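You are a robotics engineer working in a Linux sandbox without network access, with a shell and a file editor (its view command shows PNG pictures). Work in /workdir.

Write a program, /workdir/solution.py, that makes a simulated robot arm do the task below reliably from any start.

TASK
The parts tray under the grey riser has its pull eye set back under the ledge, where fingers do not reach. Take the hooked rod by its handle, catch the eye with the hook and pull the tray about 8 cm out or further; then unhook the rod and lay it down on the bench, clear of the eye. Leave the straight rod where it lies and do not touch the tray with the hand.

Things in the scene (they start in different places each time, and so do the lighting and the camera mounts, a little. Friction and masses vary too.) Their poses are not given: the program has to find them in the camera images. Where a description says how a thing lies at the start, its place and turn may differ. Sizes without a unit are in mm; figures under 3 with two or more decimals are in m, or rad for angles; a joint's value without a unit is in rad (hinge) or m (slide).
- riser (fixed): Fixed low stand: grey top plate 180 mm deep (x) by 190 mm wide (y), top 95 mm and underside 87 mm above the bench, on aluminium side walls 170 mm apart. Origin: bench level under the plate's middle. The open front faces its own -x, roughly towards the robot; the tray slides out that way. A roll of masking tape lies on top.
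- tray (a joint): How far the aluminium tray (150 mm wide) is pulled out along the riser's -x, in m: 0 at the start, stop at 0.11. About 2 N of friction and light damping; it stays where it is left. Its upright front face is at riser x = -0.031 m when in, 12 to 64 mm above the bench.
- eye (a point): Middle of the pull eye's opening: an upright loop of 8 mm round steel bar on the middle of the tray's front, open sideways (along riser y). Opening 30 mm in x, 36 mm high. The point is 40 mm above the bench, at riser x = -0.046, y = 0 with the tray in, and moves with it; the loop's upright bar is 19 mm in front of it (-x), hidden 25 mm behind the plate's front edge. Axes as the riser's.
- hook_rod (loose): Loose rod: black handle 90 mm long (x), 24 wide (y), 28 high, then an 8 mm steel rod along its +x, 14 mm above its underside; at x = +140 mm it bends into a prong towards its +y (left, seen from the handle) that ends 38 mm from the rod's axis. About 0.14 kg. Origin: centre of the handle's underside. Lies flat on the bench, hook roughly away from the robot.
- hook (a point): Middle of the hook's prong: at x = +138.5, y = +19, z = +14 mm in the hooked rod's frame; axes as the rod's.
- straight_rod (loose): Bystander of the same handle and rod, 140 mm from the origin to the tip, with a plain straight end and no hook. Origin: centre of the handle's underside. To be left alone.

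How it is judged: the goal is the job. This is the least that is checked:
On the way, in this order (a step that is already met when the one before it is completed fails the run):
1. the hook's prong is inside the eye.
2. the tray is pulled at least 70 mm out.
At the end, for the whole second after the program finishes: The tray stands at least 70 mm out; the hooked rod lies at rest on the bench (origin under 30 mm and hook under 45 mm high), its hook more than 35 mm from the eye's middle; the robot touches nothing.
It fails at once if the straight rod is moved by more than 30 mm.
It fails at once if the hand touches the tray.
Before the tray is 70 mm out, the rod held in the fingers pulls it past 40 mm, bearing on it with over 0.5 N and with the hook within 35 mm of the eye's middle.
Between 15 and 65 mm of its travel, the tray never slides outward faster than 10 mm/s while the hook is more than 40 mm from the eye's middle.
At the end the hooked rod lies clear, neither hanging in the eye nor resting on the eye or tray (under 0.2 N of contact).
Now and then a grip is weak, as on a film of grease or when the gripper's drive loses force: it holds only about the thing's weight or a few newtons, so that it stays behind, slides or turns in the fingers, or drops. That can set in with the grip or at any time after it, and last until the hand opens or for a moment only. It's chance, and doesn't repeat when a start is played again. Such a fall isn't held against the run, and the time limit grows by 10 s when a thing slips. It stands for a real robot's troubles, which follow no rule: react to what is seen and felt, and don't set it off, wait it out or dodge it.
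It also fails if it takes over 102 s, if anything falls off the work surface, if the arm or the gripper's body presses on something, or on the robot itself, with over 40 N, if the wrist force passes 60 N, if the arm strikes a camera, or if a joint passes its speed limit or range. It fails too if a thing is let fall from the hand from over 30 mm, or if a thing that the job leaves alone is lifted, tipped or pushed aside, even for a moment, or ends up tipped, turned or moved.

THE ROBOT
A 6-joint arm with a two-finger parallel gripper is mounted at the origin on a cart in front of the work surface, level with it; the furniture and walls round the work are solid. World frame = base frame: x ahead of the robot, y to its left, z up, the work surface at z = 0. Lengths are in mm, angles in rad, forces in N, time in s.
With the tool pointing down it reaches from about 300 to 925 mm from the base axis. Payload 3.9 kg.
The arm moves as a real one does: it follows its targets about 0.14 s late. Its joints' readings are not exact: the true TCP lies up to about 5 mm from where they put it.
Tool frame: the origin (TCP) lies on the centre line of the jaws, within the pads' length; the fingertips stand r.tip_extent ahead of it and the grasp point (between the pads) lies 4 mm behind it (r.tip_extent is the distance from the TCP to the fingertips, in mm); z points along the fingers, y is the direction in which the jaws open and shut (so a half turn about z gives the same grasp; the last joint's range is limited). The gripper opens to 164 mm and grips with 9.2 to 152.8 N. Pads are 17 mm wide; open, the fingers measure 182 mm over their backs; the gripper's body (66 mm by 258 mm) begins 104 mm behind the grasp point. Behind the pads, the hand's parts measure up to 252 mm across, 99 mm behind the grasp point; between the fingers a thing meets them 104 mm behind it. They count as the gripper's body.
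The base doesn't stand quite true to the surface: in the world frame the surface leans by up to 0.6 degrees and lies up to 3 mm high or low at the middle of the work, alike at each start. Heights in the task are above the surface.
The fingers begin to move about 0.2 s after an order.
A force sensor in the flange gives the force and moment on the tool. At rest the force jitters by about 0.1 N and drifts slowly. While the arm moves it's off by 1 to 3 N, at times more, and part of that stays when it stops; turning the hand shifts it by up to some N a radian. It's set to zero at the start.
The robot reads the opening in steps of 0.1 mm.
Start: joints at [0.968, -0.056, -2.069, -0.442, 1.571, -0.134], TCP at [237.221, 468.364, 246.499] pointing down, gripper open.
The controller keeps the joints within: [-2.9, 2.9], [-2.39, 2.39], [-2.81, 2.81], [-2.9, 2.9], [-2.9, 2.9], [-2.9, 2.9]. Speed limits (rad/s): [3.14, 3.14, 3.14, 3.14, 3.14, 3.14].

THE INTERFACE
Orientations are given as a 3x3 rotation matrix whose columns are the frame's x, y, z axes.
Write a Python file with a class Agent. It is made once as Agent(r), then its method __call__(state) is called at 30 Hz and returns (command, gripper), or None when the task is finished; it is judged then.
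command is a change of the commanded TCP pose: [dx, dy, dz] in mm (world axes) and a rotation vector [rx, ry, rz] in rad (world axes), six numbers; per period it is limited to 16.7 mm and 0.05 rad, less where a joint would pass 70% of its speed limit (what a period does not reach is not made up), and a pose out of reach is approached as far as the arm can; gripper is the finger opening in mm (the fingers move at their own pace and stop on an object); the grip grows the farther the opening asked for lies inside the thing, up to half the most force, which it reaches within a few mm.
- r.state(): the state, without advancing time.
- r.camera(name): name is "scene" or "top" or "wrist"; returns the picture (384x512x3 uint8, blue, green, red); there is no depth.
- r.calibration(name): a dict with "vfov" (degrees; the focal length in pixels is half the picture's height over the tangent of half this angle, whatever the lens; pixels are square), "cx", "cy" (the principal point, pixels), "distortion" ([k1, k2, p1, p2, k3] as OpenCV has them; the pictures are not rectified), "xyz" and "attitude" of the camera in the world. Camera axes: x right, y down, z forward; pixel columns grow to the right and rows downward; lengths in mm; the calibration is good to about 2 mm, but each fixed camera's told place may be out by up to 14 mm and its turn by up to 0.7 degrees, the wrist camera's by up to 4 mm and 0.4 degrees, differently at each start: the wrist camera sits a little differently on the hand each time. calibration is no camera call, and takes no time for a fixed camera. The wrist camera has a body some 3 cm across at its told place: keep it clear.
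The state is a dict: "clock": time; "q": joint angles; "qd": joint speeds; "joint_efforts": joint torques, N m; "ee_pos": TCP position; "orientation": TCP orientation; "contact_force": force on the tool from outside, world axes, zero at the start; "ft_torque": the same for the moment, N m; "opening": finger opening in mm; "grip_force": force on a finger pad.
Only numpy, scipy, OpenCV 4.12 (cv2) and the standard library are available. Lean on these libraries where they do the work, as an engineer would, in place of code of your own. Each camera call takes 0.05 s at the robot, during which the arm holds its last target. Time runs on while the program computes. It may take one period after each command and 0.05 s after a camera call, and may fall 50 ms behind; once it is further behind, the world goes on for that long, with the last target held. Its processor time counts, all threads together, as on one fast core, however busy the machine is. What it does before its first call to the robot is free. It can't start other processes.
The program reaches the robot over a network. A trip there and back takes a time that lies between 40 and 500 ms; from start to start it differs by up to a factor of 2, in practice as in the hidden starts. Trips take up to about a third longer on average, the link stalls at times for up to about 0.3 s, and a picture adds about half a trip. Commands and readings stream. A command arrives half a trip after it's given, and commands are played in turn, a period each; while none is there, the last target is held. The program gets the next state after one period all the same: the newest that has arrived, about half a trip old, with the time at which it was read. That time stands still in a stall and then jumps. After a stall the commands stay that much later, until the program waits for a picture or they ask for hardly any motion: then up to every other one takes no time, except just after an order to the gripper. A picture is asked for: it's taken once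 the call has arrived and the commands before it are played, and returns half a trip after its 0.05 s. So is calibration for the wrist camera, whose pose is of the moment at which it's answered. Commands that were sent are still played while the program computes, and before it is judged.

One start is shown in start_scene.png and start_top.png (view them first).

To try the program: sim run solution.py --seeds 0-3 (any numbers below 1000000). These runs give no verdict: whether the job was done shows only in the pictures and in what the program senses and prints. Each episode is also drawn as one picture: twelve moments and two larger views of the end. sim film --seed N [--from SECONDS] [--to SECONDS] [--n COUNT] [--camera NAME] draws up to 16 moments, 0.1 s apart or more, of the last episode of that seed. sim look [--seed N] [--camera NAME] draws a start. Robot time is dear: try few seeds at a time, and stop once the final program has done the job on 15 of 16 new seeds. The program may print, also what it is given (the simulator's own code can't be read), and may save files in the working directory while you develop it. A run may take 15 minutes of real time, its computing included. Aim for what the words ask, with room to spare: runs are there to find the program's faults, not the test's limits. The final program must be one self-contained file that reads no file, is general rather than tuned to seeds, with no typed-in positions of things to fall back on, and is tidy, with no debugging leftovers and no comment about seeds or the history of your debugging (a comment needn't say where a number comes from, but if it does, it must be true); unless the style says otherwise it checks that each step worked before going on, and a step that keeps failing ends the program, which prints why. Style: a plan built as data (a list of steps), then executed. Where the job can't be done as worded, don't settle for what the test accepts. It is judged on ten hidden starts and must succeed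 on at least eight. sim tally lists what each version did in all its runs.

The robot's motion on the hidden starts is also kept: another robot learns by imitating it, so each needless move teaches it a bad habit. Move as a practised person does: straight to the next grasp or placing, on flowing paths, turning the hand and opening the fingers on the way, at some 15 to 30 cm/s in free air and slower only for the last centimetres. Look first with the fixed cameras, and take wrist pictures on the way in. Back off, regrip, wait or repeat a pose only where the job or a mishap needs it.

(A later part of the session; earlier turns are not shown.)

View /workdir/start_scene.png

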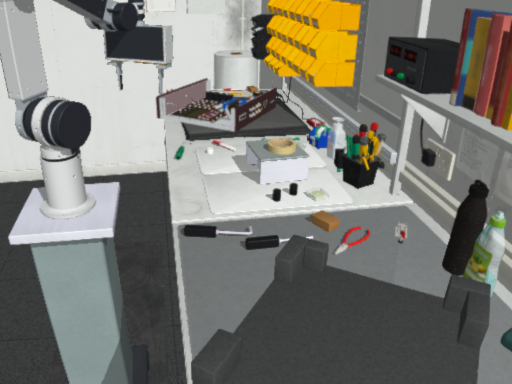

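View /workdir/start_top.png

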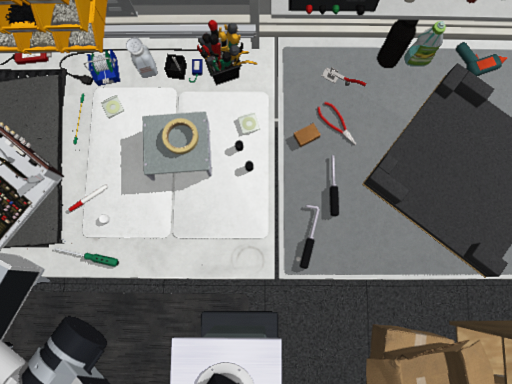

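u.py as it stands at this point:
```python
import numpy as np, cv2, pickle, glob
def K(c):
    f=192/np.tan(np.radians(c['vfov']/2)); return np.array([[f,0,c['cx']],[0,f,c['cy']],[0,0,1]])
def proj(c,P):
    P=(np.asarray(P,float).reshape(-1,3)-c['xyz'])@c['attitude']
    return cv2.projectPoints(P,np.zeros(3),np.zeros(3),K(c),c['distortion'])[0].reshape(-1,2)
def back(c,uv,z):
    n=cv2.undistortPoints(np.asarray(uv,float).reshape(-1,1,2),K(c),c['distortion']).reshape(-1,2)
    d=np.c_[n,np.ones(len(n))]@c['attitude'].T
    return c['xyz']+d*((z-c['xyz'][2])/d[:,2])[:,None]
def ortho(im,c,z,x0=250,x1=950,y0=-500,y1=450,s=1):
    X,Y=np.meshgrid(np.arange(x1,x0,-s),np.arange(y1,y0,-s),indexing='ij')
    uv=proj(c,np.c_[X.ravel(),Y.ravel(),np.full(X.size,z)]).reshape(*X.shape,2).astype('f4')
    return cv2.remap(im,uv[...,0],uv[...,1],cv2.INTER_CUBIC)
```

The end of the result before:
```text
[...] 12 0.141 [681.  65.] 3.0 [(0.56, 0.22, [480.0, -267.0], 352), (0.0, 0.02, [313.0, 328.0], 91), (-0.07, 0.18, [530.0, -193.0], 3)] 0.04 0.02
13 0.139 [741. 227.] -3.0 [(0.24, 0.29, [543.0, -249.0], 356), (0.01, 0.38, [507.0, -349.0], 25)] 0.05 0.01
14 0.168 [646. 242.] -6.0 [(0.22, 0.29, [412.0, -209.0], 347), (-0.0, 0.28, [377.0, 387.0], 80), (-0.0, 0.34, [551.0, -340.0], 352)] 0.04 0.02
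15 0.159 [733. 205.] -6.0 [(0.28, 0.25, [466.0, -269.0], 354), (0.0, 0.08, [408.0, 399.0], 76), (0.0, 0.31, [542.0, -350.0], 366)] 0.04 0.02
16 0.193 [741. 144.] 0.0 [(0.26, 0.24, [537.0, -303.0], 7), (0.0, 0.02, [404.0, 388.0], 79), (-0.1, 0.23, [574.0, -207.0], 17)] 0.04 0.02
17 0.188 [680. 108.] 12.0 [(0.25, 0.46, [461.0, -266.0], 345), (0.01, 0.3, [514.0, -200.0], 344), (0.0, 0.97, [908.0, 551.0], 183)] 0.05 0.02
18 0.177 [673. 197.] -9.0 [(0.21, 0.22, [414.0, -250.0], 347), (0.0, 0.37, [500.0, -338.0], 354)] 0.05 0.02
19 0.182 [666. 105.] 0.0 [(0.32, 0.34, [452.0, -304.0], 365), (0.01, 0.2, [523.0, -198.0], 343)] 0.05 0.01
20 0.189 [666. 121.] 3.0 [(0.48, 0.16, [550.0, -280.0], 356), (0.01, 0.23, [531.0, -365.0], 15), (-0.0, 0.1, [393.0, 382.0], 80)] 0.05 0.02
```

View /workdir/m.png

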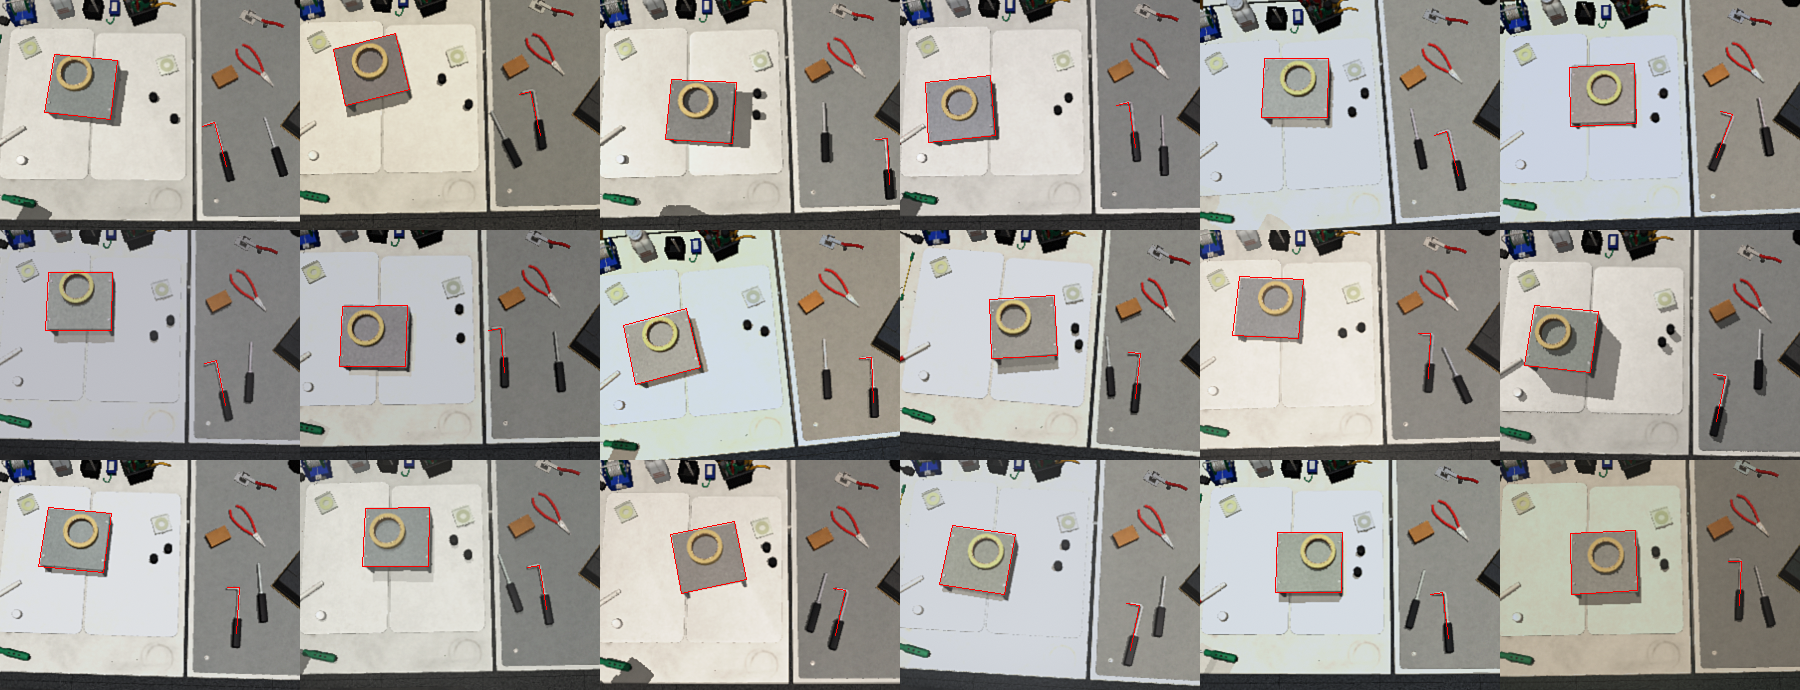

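```bash
cd /workdir; (sed '/^if __name__/,$d' v1.py; cat <<'E'
import pickle,time
class Agent:
    def __init__(s,r):
        s.r=r; s.gen=s.run(); s.D={'views':[],'log':[]}; s.grip=164
    def __call__(s,st):
        s.st=st; s.D['log'].append((st,getattr(s,'cmd',None)))
        return next(s.gen,None)
    def pic(s,n):
        im=s.r.camera(n); st=s.r.state()
        if n=='wrist':
            cal=dict(s.wc); cal['xyz']=st['ee_pos']+st['orientation']@s.cp; cal['attitude']=st['orientation']@s.cR
        else: cal=s.r.calibration(n)
        s.D['views'].append((n,im,cal,st)); print(n,st['clock'],st['ee_pos'].round(1),s.cmd.round(1) if hasattr(s,'cmd') else '',st['qd'].round(3),st['contact_force'].round(2),st['ft_torque'].round(3),st['opening'],st['grip_force'])
        return View(im,cal)
    def move(s,*legs):
        T=[0];P=[s.cmd]
        for p,v in legs:
            p=np.array(p,float);T.append(T[-1]+max(np.linalg.norm((p-P[-1])[:3])/v,abs(p[3]-P[-1][3])/1.0));P.append(p)
        P=np.array(P);w=np.hanning(15)[1:-1];w/=w.sum()
        t=np.arange(-12,T[-1]*30+13)/30
        X=np.array([np.convolve(np.interp(t,T,c),w,'valid') for c in P.T]).T
        for x in X:
            d=x-s.cmd;s.cmd=x
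            yield [*d[:3],0,0,d[3]],s.grip
    def wait(s,n):
        for _ in range(n): yield [0]*6,s.grip
    def run(s):
        s.wc=s.r.calibration('wrist'); st=s.r.state(); R=st['orientation']
        s.cp=R.T@(s.wc['xyz']-st['ee_pos']); s.cR=R.T@s.wc['attitude']; print(s.cp)
        v=s.pic('top'); _,rp,ry=find_riser(v); _,_,p,yaw=find_rods(v)[0]; yaw=(yaw+np.pi)%(2*np.pi)-np.pi
        s.cmd=np.r_[st['ee_pos'],np.arctan2(R[1,0],R[0,0])]; s.grip=56
        yield from s.move(([400,150,200,.4],280),([*(p+rot(yaw)@[-20,0]),125,yaw],280))
        v=s.pic('wrist'); r=find_rods(v); print(p,yaw,r); _,_,p,yaw=r[0]; yaw=(yaw+np.pi)%(2*np.pi)-np.pi
        s.pic('wrist')
        g=p+rot(yaw)@[25,0]
        yield from s.move(([*g,50,yaw],180),([*g,19,yaw],80))
        s.grip=14
        yield from s.wait(25)
        s.pic('wrist')
        yield from s.move(([*g,80,yaw],150),([*(rp+rot(ry)@[-228,-55]),150,ry],280))
        s.pic('wrist'); s.pic('scene'); s.pic('top')
        yield from s.move(([*(rp+rot(ry)@[-245,-55]),50,ry],150))
        s.pic('wrist')
        yield from s.move(([*(rp+rot(ry)@[-260,-55]),19,ry],40))
        yield from s.wait(10)
        s.pic('wrist')
        s.grip=56
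        yield from s.wait(20)
        yield from s.move(([*(rp+rot(ry)@[-290,-55]),120,ry],150))
        s.pic('wrist')
        s.D['riser']=(rp,ry)
        pickle.dump(s.D,open(f'd/q{time.time():.3f}.pkl','wb'))
E
) > probe2.py; sim run probe2.py --seeds 0-1
python3 -c "
from u import *
o=[]
for f in sorted(glob.glob('d/q*.pkl')):
    D=pickle.load(open(f,'rb')); V=[v[1] for v in D['views']]
    o+= [np.hstack([V[i] for i in (1,3,4,5)]),np.hstack([V[i] for i in (6,7,8,9)])]
cv2.imwrite('m.png',np.vstack(o))"
```

View /workdir/m.png

```text
seed 0: ran (18.48 s)
  peaks (forces smoothed over 0.04 s; joint_speed as a share of its limit): {'wrist_N': 3.73, 'joint_speed': 0.26}
  printed:
    [  71.15271072  -12.81208243 -224.82414259]
    top 0.6583 [237.  468.  246.1]  [ 0.001 -0.002  0.    -0.     0.002  0.   ] [-0.14 -0.03 -0.01] [0.001 0.001 0.001] 164.02 0.0
    wrist 4.3333 [ 466.7 -245.7  125.5] [ 4.668e+02 -2.466e+02  1.250e+02  2.000e-01] [-0.003  0.008  0.008 -0.002 -0.001 -0.006] [ 3.25 -2.16 -0.23] [-0.117 -0.115 -0.035] 56.016999999999996 0.0
    [ 486.17648315 -241.70587158] 0.2449786792618842 [(np.float32(0.4184526), np.float32(0.18210034), array([ 479.41177368, -250.64703369]), np.float64(0.2624319717818273)), (np.float32(0.0049127582), np.float32(0.25932708), array([ 500.71697998, -408.50944519]), np.float64(0.34811282155802425))]
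    wrist 4.8 [ 467.  -246.1  125.5] [ 4.668e+02 -2.466e+02  1.250e+02  2.000e-01] [-0.001  0.001 -0.    -0.     0.001 -0.001] [ 3.3  -2.05 -0.3 ] [-0.107 -0.106 -0.031] 56.016999999999996 0.0
    wrist 7.3667 [ 503.9 -243.9   19.6] [ 5.036e+02 -2.442e+02  1.900e+01  3.000e-01] [-0.001  0.    -0.    -0.001 -0.001 -0.001] [ 2.94 -1.5   2.59] [-0.044 -0.064 -0.017] 23.769 74.90694176171019
    wrist 10.1333 [480.1 155.4 150.3] [ 4.803e+02  1.555e+02  1.500e+02 -1.000e-01] [ 0.012  0.005  0.01   0.006 -0.     0.025] [ 4.38 -3.6  -1.66] [-0.132 -0.176 -0.044] 23.769 74.90144825516836
    scene 10.5917 [480.5 155.8 150.4] [ 4.803e+02  1.555e+02  1.500e+02 -1.000e-01] [ 0.001  0.001  0.001 -0.001 -0.001  0.   ] [ 4.24 -3.97 -1.28] [-0.175 -0.171 -0.05 ] 23.769 74.90152232014225
    top 11.075 [480.5 155.9 150.4] [ 4.803e+02  1.555e+02  1.500e+02 -1.000e-01] [-0.    -0.    -0.     0.001 -0.     0.001] [ 3.92 -3.98 -1.43] [-0.172 -0.179 -0.043] 23.769 74.90137188863628
    wrist 12.6667 [464.  157.7  50.8] [ 4.634e+02  1.573e+02  5.000e+01 -1.000e-01] [-0.001  0.002 -0.005 -0.01   0.     0.   ] [ 3.97 -3.95 -1.21] [-0.16  -0.179 -0.046] 23.769 74.90128784453191
    wrist 14.7583 [448.8 159.2  19.5] [ 4.485e+02  1.589e+02  1.900e+01 -1.000e-01] [-0.    -0.     0.001 -0.    -0.    -0.   ] [ 4.04 -4.06 -1.28] [-0.162 -0.164 -0.051] 23.769 74.9001458001294
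    wrist 17.0417 [418.5 162.3 119.8] [ 4.187e+02  1.620e+02  1.200e+02 -1.000e-01] [ 0.    -0.011  0.007  0.019  0.001  0.001] [ 3.75 -4.3   0.3 ] [-0.167 -0.138 -0.04 ] 56.016999999999996 0.0
seed 1: ran (20.32 s, 0.07 s of it while the program computed)
  peaks (forces smoothed over 0.04 s; joint_speed as a share of its limit): {'wrist_N': 3.94, 'joint_speed': 0.21}
  printed:
    [  71.15432027  -12.81575207 -224.82833618]
    top 0.7667 [237.  468.  246.1]  [-0.    -0.001  0.001 -0.001 -0.001  0.002] [0.09 0.13 0.06] [0.006 0.008 0.005] 164.02 0.0
    wrist 4.85 [ 514.7 -289.7  125.7] [ 5.146e+02 -2.904e+02  1.250e+02  2.000e-01] [-0.001  0.006  0.009 -0.     0.001 -0.004] [-2.63 -0.03  0.19] [-0.036  0.018  0.002] 56.016999999999996 0.0
    [ 534.35366821 -287.18289185] 0.16301708375079427 [(np.float32(0.30773187), np.float32(0.23478198), array([ 545.17727661, -314.55117798]), np.float64(0.16615188234754794))]
    wrist 5.475 [ 514.9 -290.1  125.5] [ 5.146e+02 -2.904e+02  1.250e+02  2.000e-01] [ 0.     0.001 -0.001  0.001  0.     0.001] [-3.07 -0.06  0.2 ] [-0.046  0.014 -0.014] 56.016999999999996 0.0
    wrist 8.2833 [ 570.2 -310.1   19.6] [ 5.698e+02 -3.104e+02  1.900e+01  2.000e-01] [ 0.001 -0.    -0.001  0.     0.002 -0.   ] [-3.19 -0.08  2.88] [0.01  0.088 0.004] 23.907999999999998 74.0589250361154
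    wrist 11.25 [509.3 104.1 150.2] [5.093e+02 1.041e+02 1.500e+02 2.000e-01] [ 0.004 -0.     0.002  0.002  0.001  0.008] [-2.69 -0.72 -1.52] [-0.025 -0.027 -0.013] 23.907999999999998 74.07433909062092
    scene 11.8333 [509.5 104.5 150.4] [5.093e+02 1.041e+02 1.500e+02 2.000e-01] [-0.     0.    -0.001 -0.     0.     0.001] [-2.7  -0.91 -1.72] [-0.029 -0.02  -0.013] 23.907999999999998 74.07457111878102
    top 12.3833 [509.5 104.5 150.5] [5.093e+02 1.041e+02 1.500e+02 2.000e-01] [-0.     0.    -0.    -0.001 -0.001  0.001] [-2.61 -0.98 -1.78] [-0.024 -0.025 -0.006] 23.907999999999998 74.07392892401731
    wrist 14.15 [493.2 101.2  50.9] [4.927e+02 1.006e+02 5.000e+01 2.000e-01] [-0.003  0.004 -0.005 -0.008 -0.    -0.001] [-2.47 -0.4  -1.3 ] [-0.036 -0.029 -0.015] 23.907999999999998 74.07473382753778
    wrist 16.4167 [478.2  97.8  19.5] [4.78e+02 9.75e+01 1.90e+01 2.00e-01] [ 0.     0.002  0.     0.001  0.001 -0.   ] [-2.89 -0.35 -1.53] [-0.032 -0.023 -0.009] 23.907999999999998 74.07394322463006
    wrist 18.8417 [448.5  91.5 119.9] [4.486e+02 9.120e+01 1.200e+02 2.000e-01] [ 0.001 -0.002  0.005  0.004 -0.001  0.   ] [-2.58 -0.4  -0.27] [-0.026  0.01  -0.018] 56.016999999999996 0.0
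seed 0 drawn, picture: /workdir/pics/film_4_0.png
seed 1 drawn, picture: /workdir/pics/film_4_1.png
2 run
```

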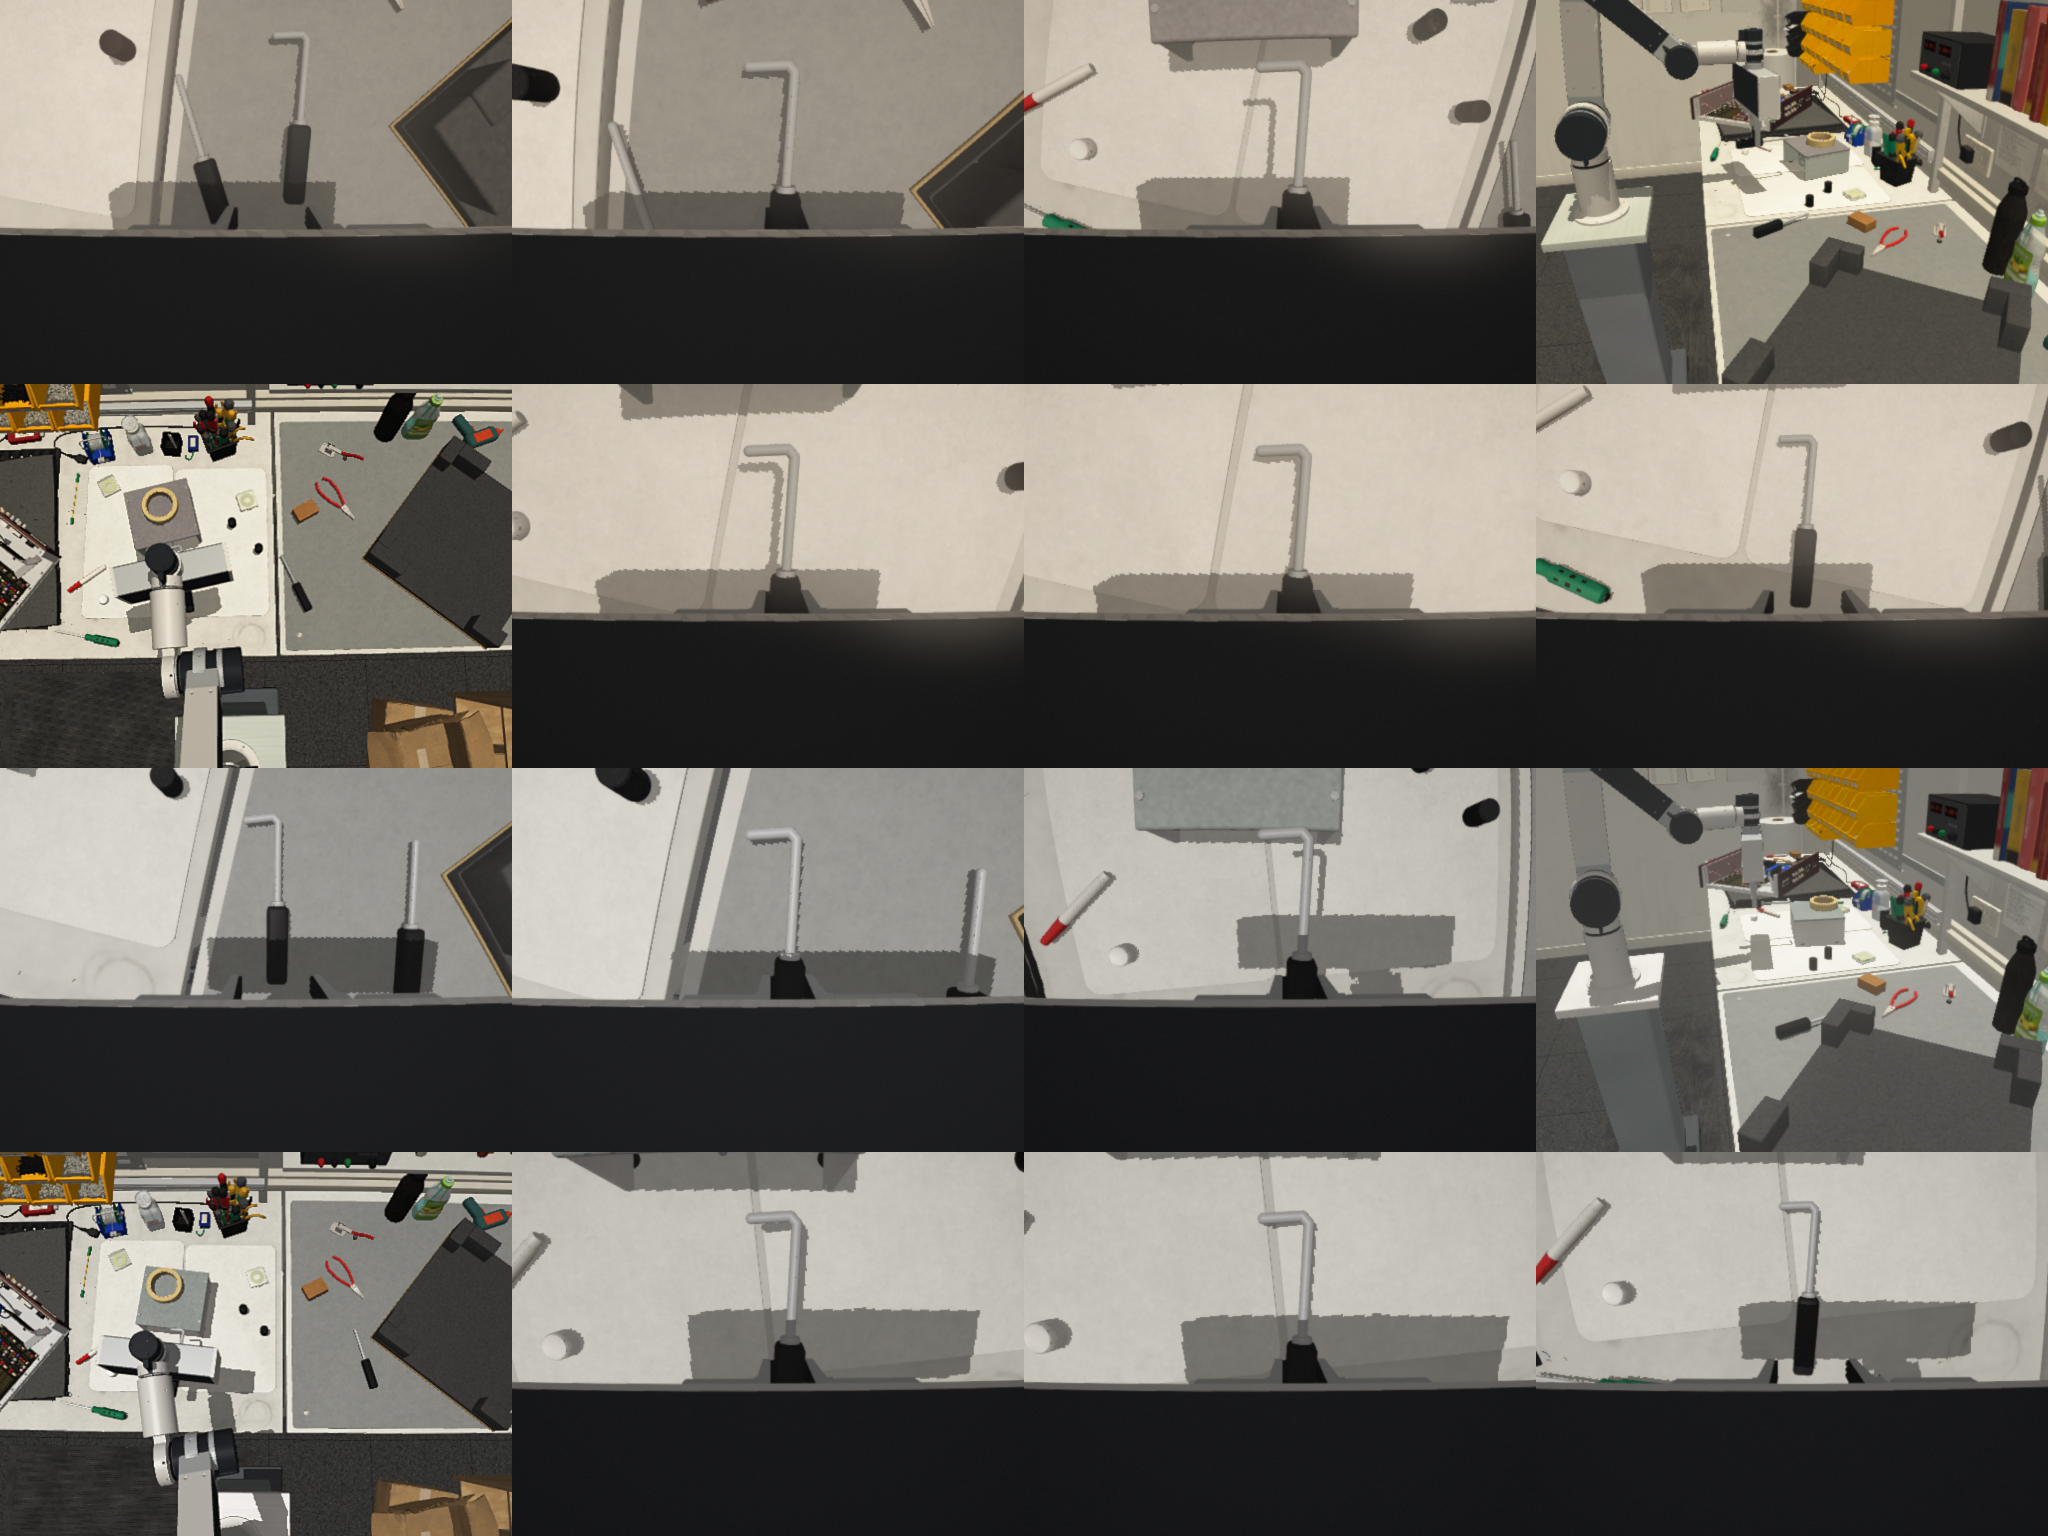

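```bash
cd /workdir; cat > t.py <<'E'
from u import *
o=[]
for f in sorted(glob.glob('d/q*.pkl')):
    D=pickle.load(open(f,'rb'))
    for i in (1,3,4,9):
        n,im,c,st=D['views'][i]; R=st['orientation']; F=R@np.diag([1,-1,-1])
        c=dict(c); c['xyz']=F.T@(c['xyz']-st['ee_pos']); c['attitude']=F.T@c['attitude']
        z=14-st['ee_pos'][2] if i!=4 else -5.6
        J=ortho(im,c,z,-50,200,-55,65,.25)
        cv2.line(J,(260,0),(260,1000),(0,0,255))
        for x in range(-40,200,20): cv2.putText(J,'-'+str(x),(0,(200-x)*4+4),0,.5,(0,0,255))
        o.append(J)
cv2.imwrite('m.png',np.hstack([o[i] for i in (1,3,5,7)]))
D=pickle.load(open(f,'rb'))
for st,c in D['log'][95:260:3]: print(round(st['clock'],2),st['ee_pos'].round(1),c.round(1),st['contact_force'].round(1),st['ft_torque'].round(2),st['opening'],round(st['grip_force']))
E
python3 t.py
```

View /workdir/m.png

```text
3.82 [ 455.5 -181.6  137.5] [ 4.668e+02 -2.465e+02  1.250e+02  2.000e-01] [ 4.9 -2.1 -0.2] [-0.13 -0.12 -0.04] 56.016999999999996 0
4.87 [ 467.  -246.2  125.5] [ 4.668e+02 -2.466e+02  1.250e+02  2.000e-01] [ 3.2 -2.2 -0.1] [-0.12 -0.1  -0.03] 56.016999999999996 0
4.97 [ 467.  -246.2  125.4] [ 4.676e+02 -2.465e+02  1.233e+02  2.000e-01] [ 3.3 -2.2 -0.5] [-0.12 -0.1  -0.03] 56.016999999999996 0
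5.08 [ 467.  -246.2  125.5] [ 4.710e+02 -2.463e+02  1.164e+02  2.000e-01] [ 3.3 -2.2 -0.3] [-0.11 -0.09 -0.03] 56.016999999999996 0
5.17 [ 467.  -246.2  125.4] [ 4.774e+02 -2.459e+02  1.032e+02  3.000e-01] [ 3.  -2.2 -0.2] [-0.11 -0.09 -0.03] 56.016999999999996 0
5.28 [ 467.2 -246.4  125.1] [ 4.853e+02 -2.454e+02  8.730e+01  3.000e-01] [ 2.9 -2.3  0.3] [-0.1  -0.07 -0.03] 56.016999999999996 0
5.38 [ 468.6 -246.9  122.7] [ 4.931e+02 -2.448e+02  7.130e+01  3.000e-01] [ 2.6 -2.   1.3] [-0.12 -0.03 -0.03] 56.016999999999996 0
5.46 [ 472.  -247.   117.2] [ 4.994e+02 -2.444e+02  5.670e+01  3.000e-01] [ 2.  -2.6  1.8] [-0.12 -0.03 -0.03] 56.016999999999996 0
5.58 [ 479.  -246.6  102.9] [ 5.028e+02 -2.442e+02  4.530e+01  3.000e-01] [ 2.8 -2.3  1.1] [-0.12 -0.12 -0.03] 56.016999999999996 0
5.66 [ 484.2 -245.8   90.4] [ 5.035e+02 -2.442e+02  3.650e+01  3.000e-01] [ 3.5 -1.8  0.6] [-0.1  -0.07 -0.03] 56.016999999999996 0
5.78 [ 492.6 -245.    72.2] [ 5.036e+02 -2.442e+02  2.870e+01  3.000e-01] [ 3.7 -3.2  0.2] [-0.11 -0.14 -0.03] 56.016999999999996 0
5.88 [ 498.4 -244.5   57.9] [ 5.036e+02 -2.442e+02  2.260e+01  3.000e-01] [ 4.3 -3.   0.1] [-0.11 -0.18 -0.03] 56.016999999999996 0
5.97 [ 501.6 -244.3   47.2] [ 5.036e+02 -2.442e+02  1.960e+01  3.000e-01] [ 4.3 -2.   0.4] [-0.08 -0.12 -0.03] 56.016999999999996 0
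6.07 [ 503.9 -244.7   38.5] [ 5.036e+02 -2.442e+02  1.900e+01  3.000e-01] [ 3.8 -1.8  0.6] [-0.13 -0.17 -0.03] 56.016999999999996 0
6.17 [ 504.2 -244.6   30. ] [ 5.036e+02 -2.442e+02  1.900e+01  3.000e-01] [ 3.  -2.4  0.7] [-0.11 -0.12 -0.04] 56.016999999999996 0
6.26 [ 504.  -244.3   24.8] [ 5.036e+02 -2.442e+02  1.900e+01  3.000e-01] [ 2.6 -2.6 -0.4] [-0.11 -0.11 -0.03] 56.016999999999996 0
6.37 [ 503.9 -244.    21. ] [ 5.036e+02 -2.442e+02  1.900e+01  3.000e-01] [ 3.2 -2.4 -0.4] [-0.11 -0.11 -0.04] 56.016999999999996 0
6.47 [ 503.9 -244.    19.9] [ 5.036e+02 -2.442e+02  1.900e+01  3.000e-01] [ 3.1 -2.2  0.2] [-0.11 -0.1  -0.04] 56.016999999999996 0
6.57 [ 504.  -244.    19.7] [ 5.036e+02 -2.442e+02  1.900e+01  3.000e-01] [ 3.2 -2.4  0.1] [-0.11 -0.1  -0.04] 56.016999999999996 0
6.67 [ 503.9 -243.9   19.7] [ 5.036e+02 -2.442e+02  1.900e+01  3.000e-01] [ 3.2 -2.1  0.5] [-0.1  -0.1  -0.03] 47.815999999999995 0
6.76 [ 503.9 -243.9   19.6] [ 5.036e+02 -2.442e+02  1.900e+01  3.000e-01] [ 3.2 -2.1  0.4] [-0.1  -0.11 -0.03] 36.278999999999996 0
6.88 [ 503.9 -243.9   19.6] [ 5.036e+02 -2.442e+02  1.900e+01  3.000e-01] [ 3.  -1.8  0.8] [-0.05 -0.08 -0.01] 23.769 75
7.4 [ 503.9 -243.9   19.6] [ 5.036e+02 -2.442e+02  1.900e+01  3.000e-01] [ 3.  -1.7  2.9] [-0.04 -0.05 -0.02] 23.769 75
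7.49 [ 503.9 -243.9   19.6] [ 5.036e+02 -2.442e+02  1.970e+01  3.000e-01] [ 2.9 -1.5  3.1] [-0.02 -0.04 -0.01] 23.769 75
7.6 [ 503.9 -243.9   19.6] [ 5.036e+02 -2.442e+02  2.410e+01  3.000e-01] [ 2.8 -1.5  3.6] [ 0.   -0.01 -0.02] 23.769 75
7.68 [ 503.9 -243.9   19.6] [ 5.036e+02 -2.442e+02  3.470e+01  3.000e-01] [ 2.7 -1.5  3.8] [ 0.01  0.   -0.02] 23.769 75
7.8 [ 503.9 -243.9   19.6] [ 5.036e+02 -2.442e+02  4.900e+01  3.000e-01] [ 2.9 -1.3  3.8] [ 0.02  0.   -0.01] 23.769 75
7.89 [ 503.5 -243.6   19.7] [ 5.035e+02 -2.431e+02  6.360e+01  3.000e-01] [ 3.7 -1.9 -1.7] [-0.12 -0.15 -0.03] 23.769 75
8.0 [ 502.2 -242.7   23.3] [ 5.031e+02 -2.355e+02  7.580e+01  3.000e-01] [ 2.3 -2.1 -3.2] [-0.09 -0.09 -0.03] 23.769 75
8.1 [ 502.4 -242.9   33.2] [ 5.020e+02 -2.169e+02  8.390e+01  2.000e-01] [ 3.5 -2.  -1.9] [-0.12 -0.15 -0.03] 23.769 75
8.2 [ 502.7 -243.    46.8] [ 5.005e+02 -1.909e+02  8.930e+01  2.000e-01] [ 2.5 -2.  -1.5] [-0.15 -0.14 -0.02] 23.769 75
8.3 [ 502.9 -241.6   61.1] [ 4.989e+02 -1.634e+02  9.410e+01  2.000e-01] [ 4.  -4.1 -1.1] [-0.29 -0.15 -0.02] 23.769 75
8.4 [ 503.2 -234.3   73.9] [ 4.973e+02 -1.359e+02  9.900e+01  2.000e-01] [ 3.7 -5.4  0.5] [-0.42 -0.18 -0.02] 23.769 75
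8.48 [ 503.  -221.1   81.9] [ 4.957e+02 -1.083e+02  1.038e+02  1.000e-01] [ 3.1 -5.   0.5] [-0.37 -0.17 -0.03] 23.769 75
8.6 [ 501.4 -193.3   89.1] [ 4.941e+02 -8.080e+01  1.086e+02  1.000e-01] [ 4.  -4.2 -2. ] [-0.21 -0.15 -0.03] 23.769 75
8.7 [ 499.8 -166.4   94.1] [ 4.925e+02 -5.330e+01  1.134e+02  1.000e-01] [ 3.3 -4.1 -0.8] [-0.13 -0.14 -0.03] 23.769 75
8.8 [ 498.3 -138.9   99. ] [ 4.909e+02 -2.570e+01  1.183e+02  1.000e-01] [ 4.4 -2.5 -2.1] [-0.13 -0.14 -0.03] 23.769 75
8.89 [ 496.8 -113.7  103.4] [489.3   1.8 123.1   0. ] [ 3.1 -4.3 -1.6] [-0.14 -0.14 -0.04] 23.769 75
8.99 [495.2 -86.2 108.2] [487.7  29.4 127.9   0. ] [ 3.2 -4.5  0.1] [-0.12 -0.15 -0.03] 23.769 75
9.09 [493.6 -58.6 113. ] [486.1  56.9 132.7  -0. ] [ 2.7 -4.4 -0.6] [-0.13 -0.16 -0.04] 23.769 75
9.19 [492.  -31.1 117.8] [484.5  84.4 137.5  -0. ] [ 4.2 -4.8 -1.8] [-0.16 -0.16 -0.04] 23.769 75
9.3 [489.9  -1.2 122.8] [ 4.829e+02  1.118e+02  1.423e+02 -1.000e-01] [ 3.9 -4.  -1.7] [-0.15 -0.22 -0.03] 23.769 75
9.38 [487.7  21.8 126.1] [ 4.815e+02  1.360e+02  1.466e+02 -1.000e-01] [ 3.5 -4.  -1. ] [-0.16 -0.14 -0.04] 23.769 75
9.45 [486.6  40.1 129.2] [ 4.806e+02  1.507e+02  1.492e+02 -1.000e-01] [ 4.1 -3.6 -0.3] [-0.17 -0.17 -0.04] 23.769 75
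9.59 [484.3  79.  136. ] [ 4.803e+02  1.552e+02  1.499e+02 -1.000e-01] [ 5.8 -4.4 -0.4] [-0.15 -0.17 -0.05] 23.769 75
11.11 [480.5 155.9 150.4] [ 4.803e+02  1.555e+02  1.500e+02 -1.000e-01] [ 3.9 -4.  -1.4] [-0.17 -0.17 -0.04] 23.769 75
11.18 [480.5 155.9 150.4] [ 4.802e+02  1.555e+02  1.494e+02 -1.000e-01] [ 4.  -4.2 -1.5] [-0.17 -0.18 -0.04] 23.769 75
11.3 [480.5 155.9 150.4] [ 4.795e+02  1.556e+02  1.449e+02 -1.000e-01] [ 4.1 -4.1 -1.3] [-0.17 -0.17 -0.05] 23.769 75
11.4 [480.6 155.9 150.4] [ 4.777e+02  1.558e+02  1.346e+02 -1.000e-01] [ 4.  -4.1 -1.1] [-0.16 -0.17 -0.04] 23.769 75
11.51 [480.5 155.9 150.4] [ 4.753e+02  1.561e+02  1.204e+02 -1.000e-01] [ 4.  -4.  -1.4] [-0.17 -0.17 -0.04] 23.769 75
11.61 [481.1 156.  149.7] [ 4.728e+02  1.563e+02  1.056e+02 -1.000e-01] [ 4.1 -4.2  0.1] [-0.15 -0.21 -0.05] 23.769 75
11.71 [480.4 156.2 144.5] [ 4.703e+02  1.566e+02  9.080e+01 -1.000e-01] [ 4.3 -4.3  0.5] [-0.17 -0.21 -0.05] 23.769 75
11.81 [478.5 156.3 133.9] [ 4.678e+02  1.568e+02  7.610e+01 -1.000e-01] [ 3.6 -4.4 -0.1] [-0.17 -0.18 -0.05] 23.769 75
11.91 [476.1 156.6 120.2] [ 4.655e+02  1.571e+02  6.250e+01 -1.000e-01] [ 4.9 -4.1 -0.3] [-0.16 -0.18 -0.05] 23.769 75
12.01 [473.6 156.8 105.5] [ 4.640e+02  1.572e+02  5.360e+01 -1.000e-01] [ 3.9 -4.7 -2.1] [-0.17 -0.16 -0.05] 23.769 75
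```

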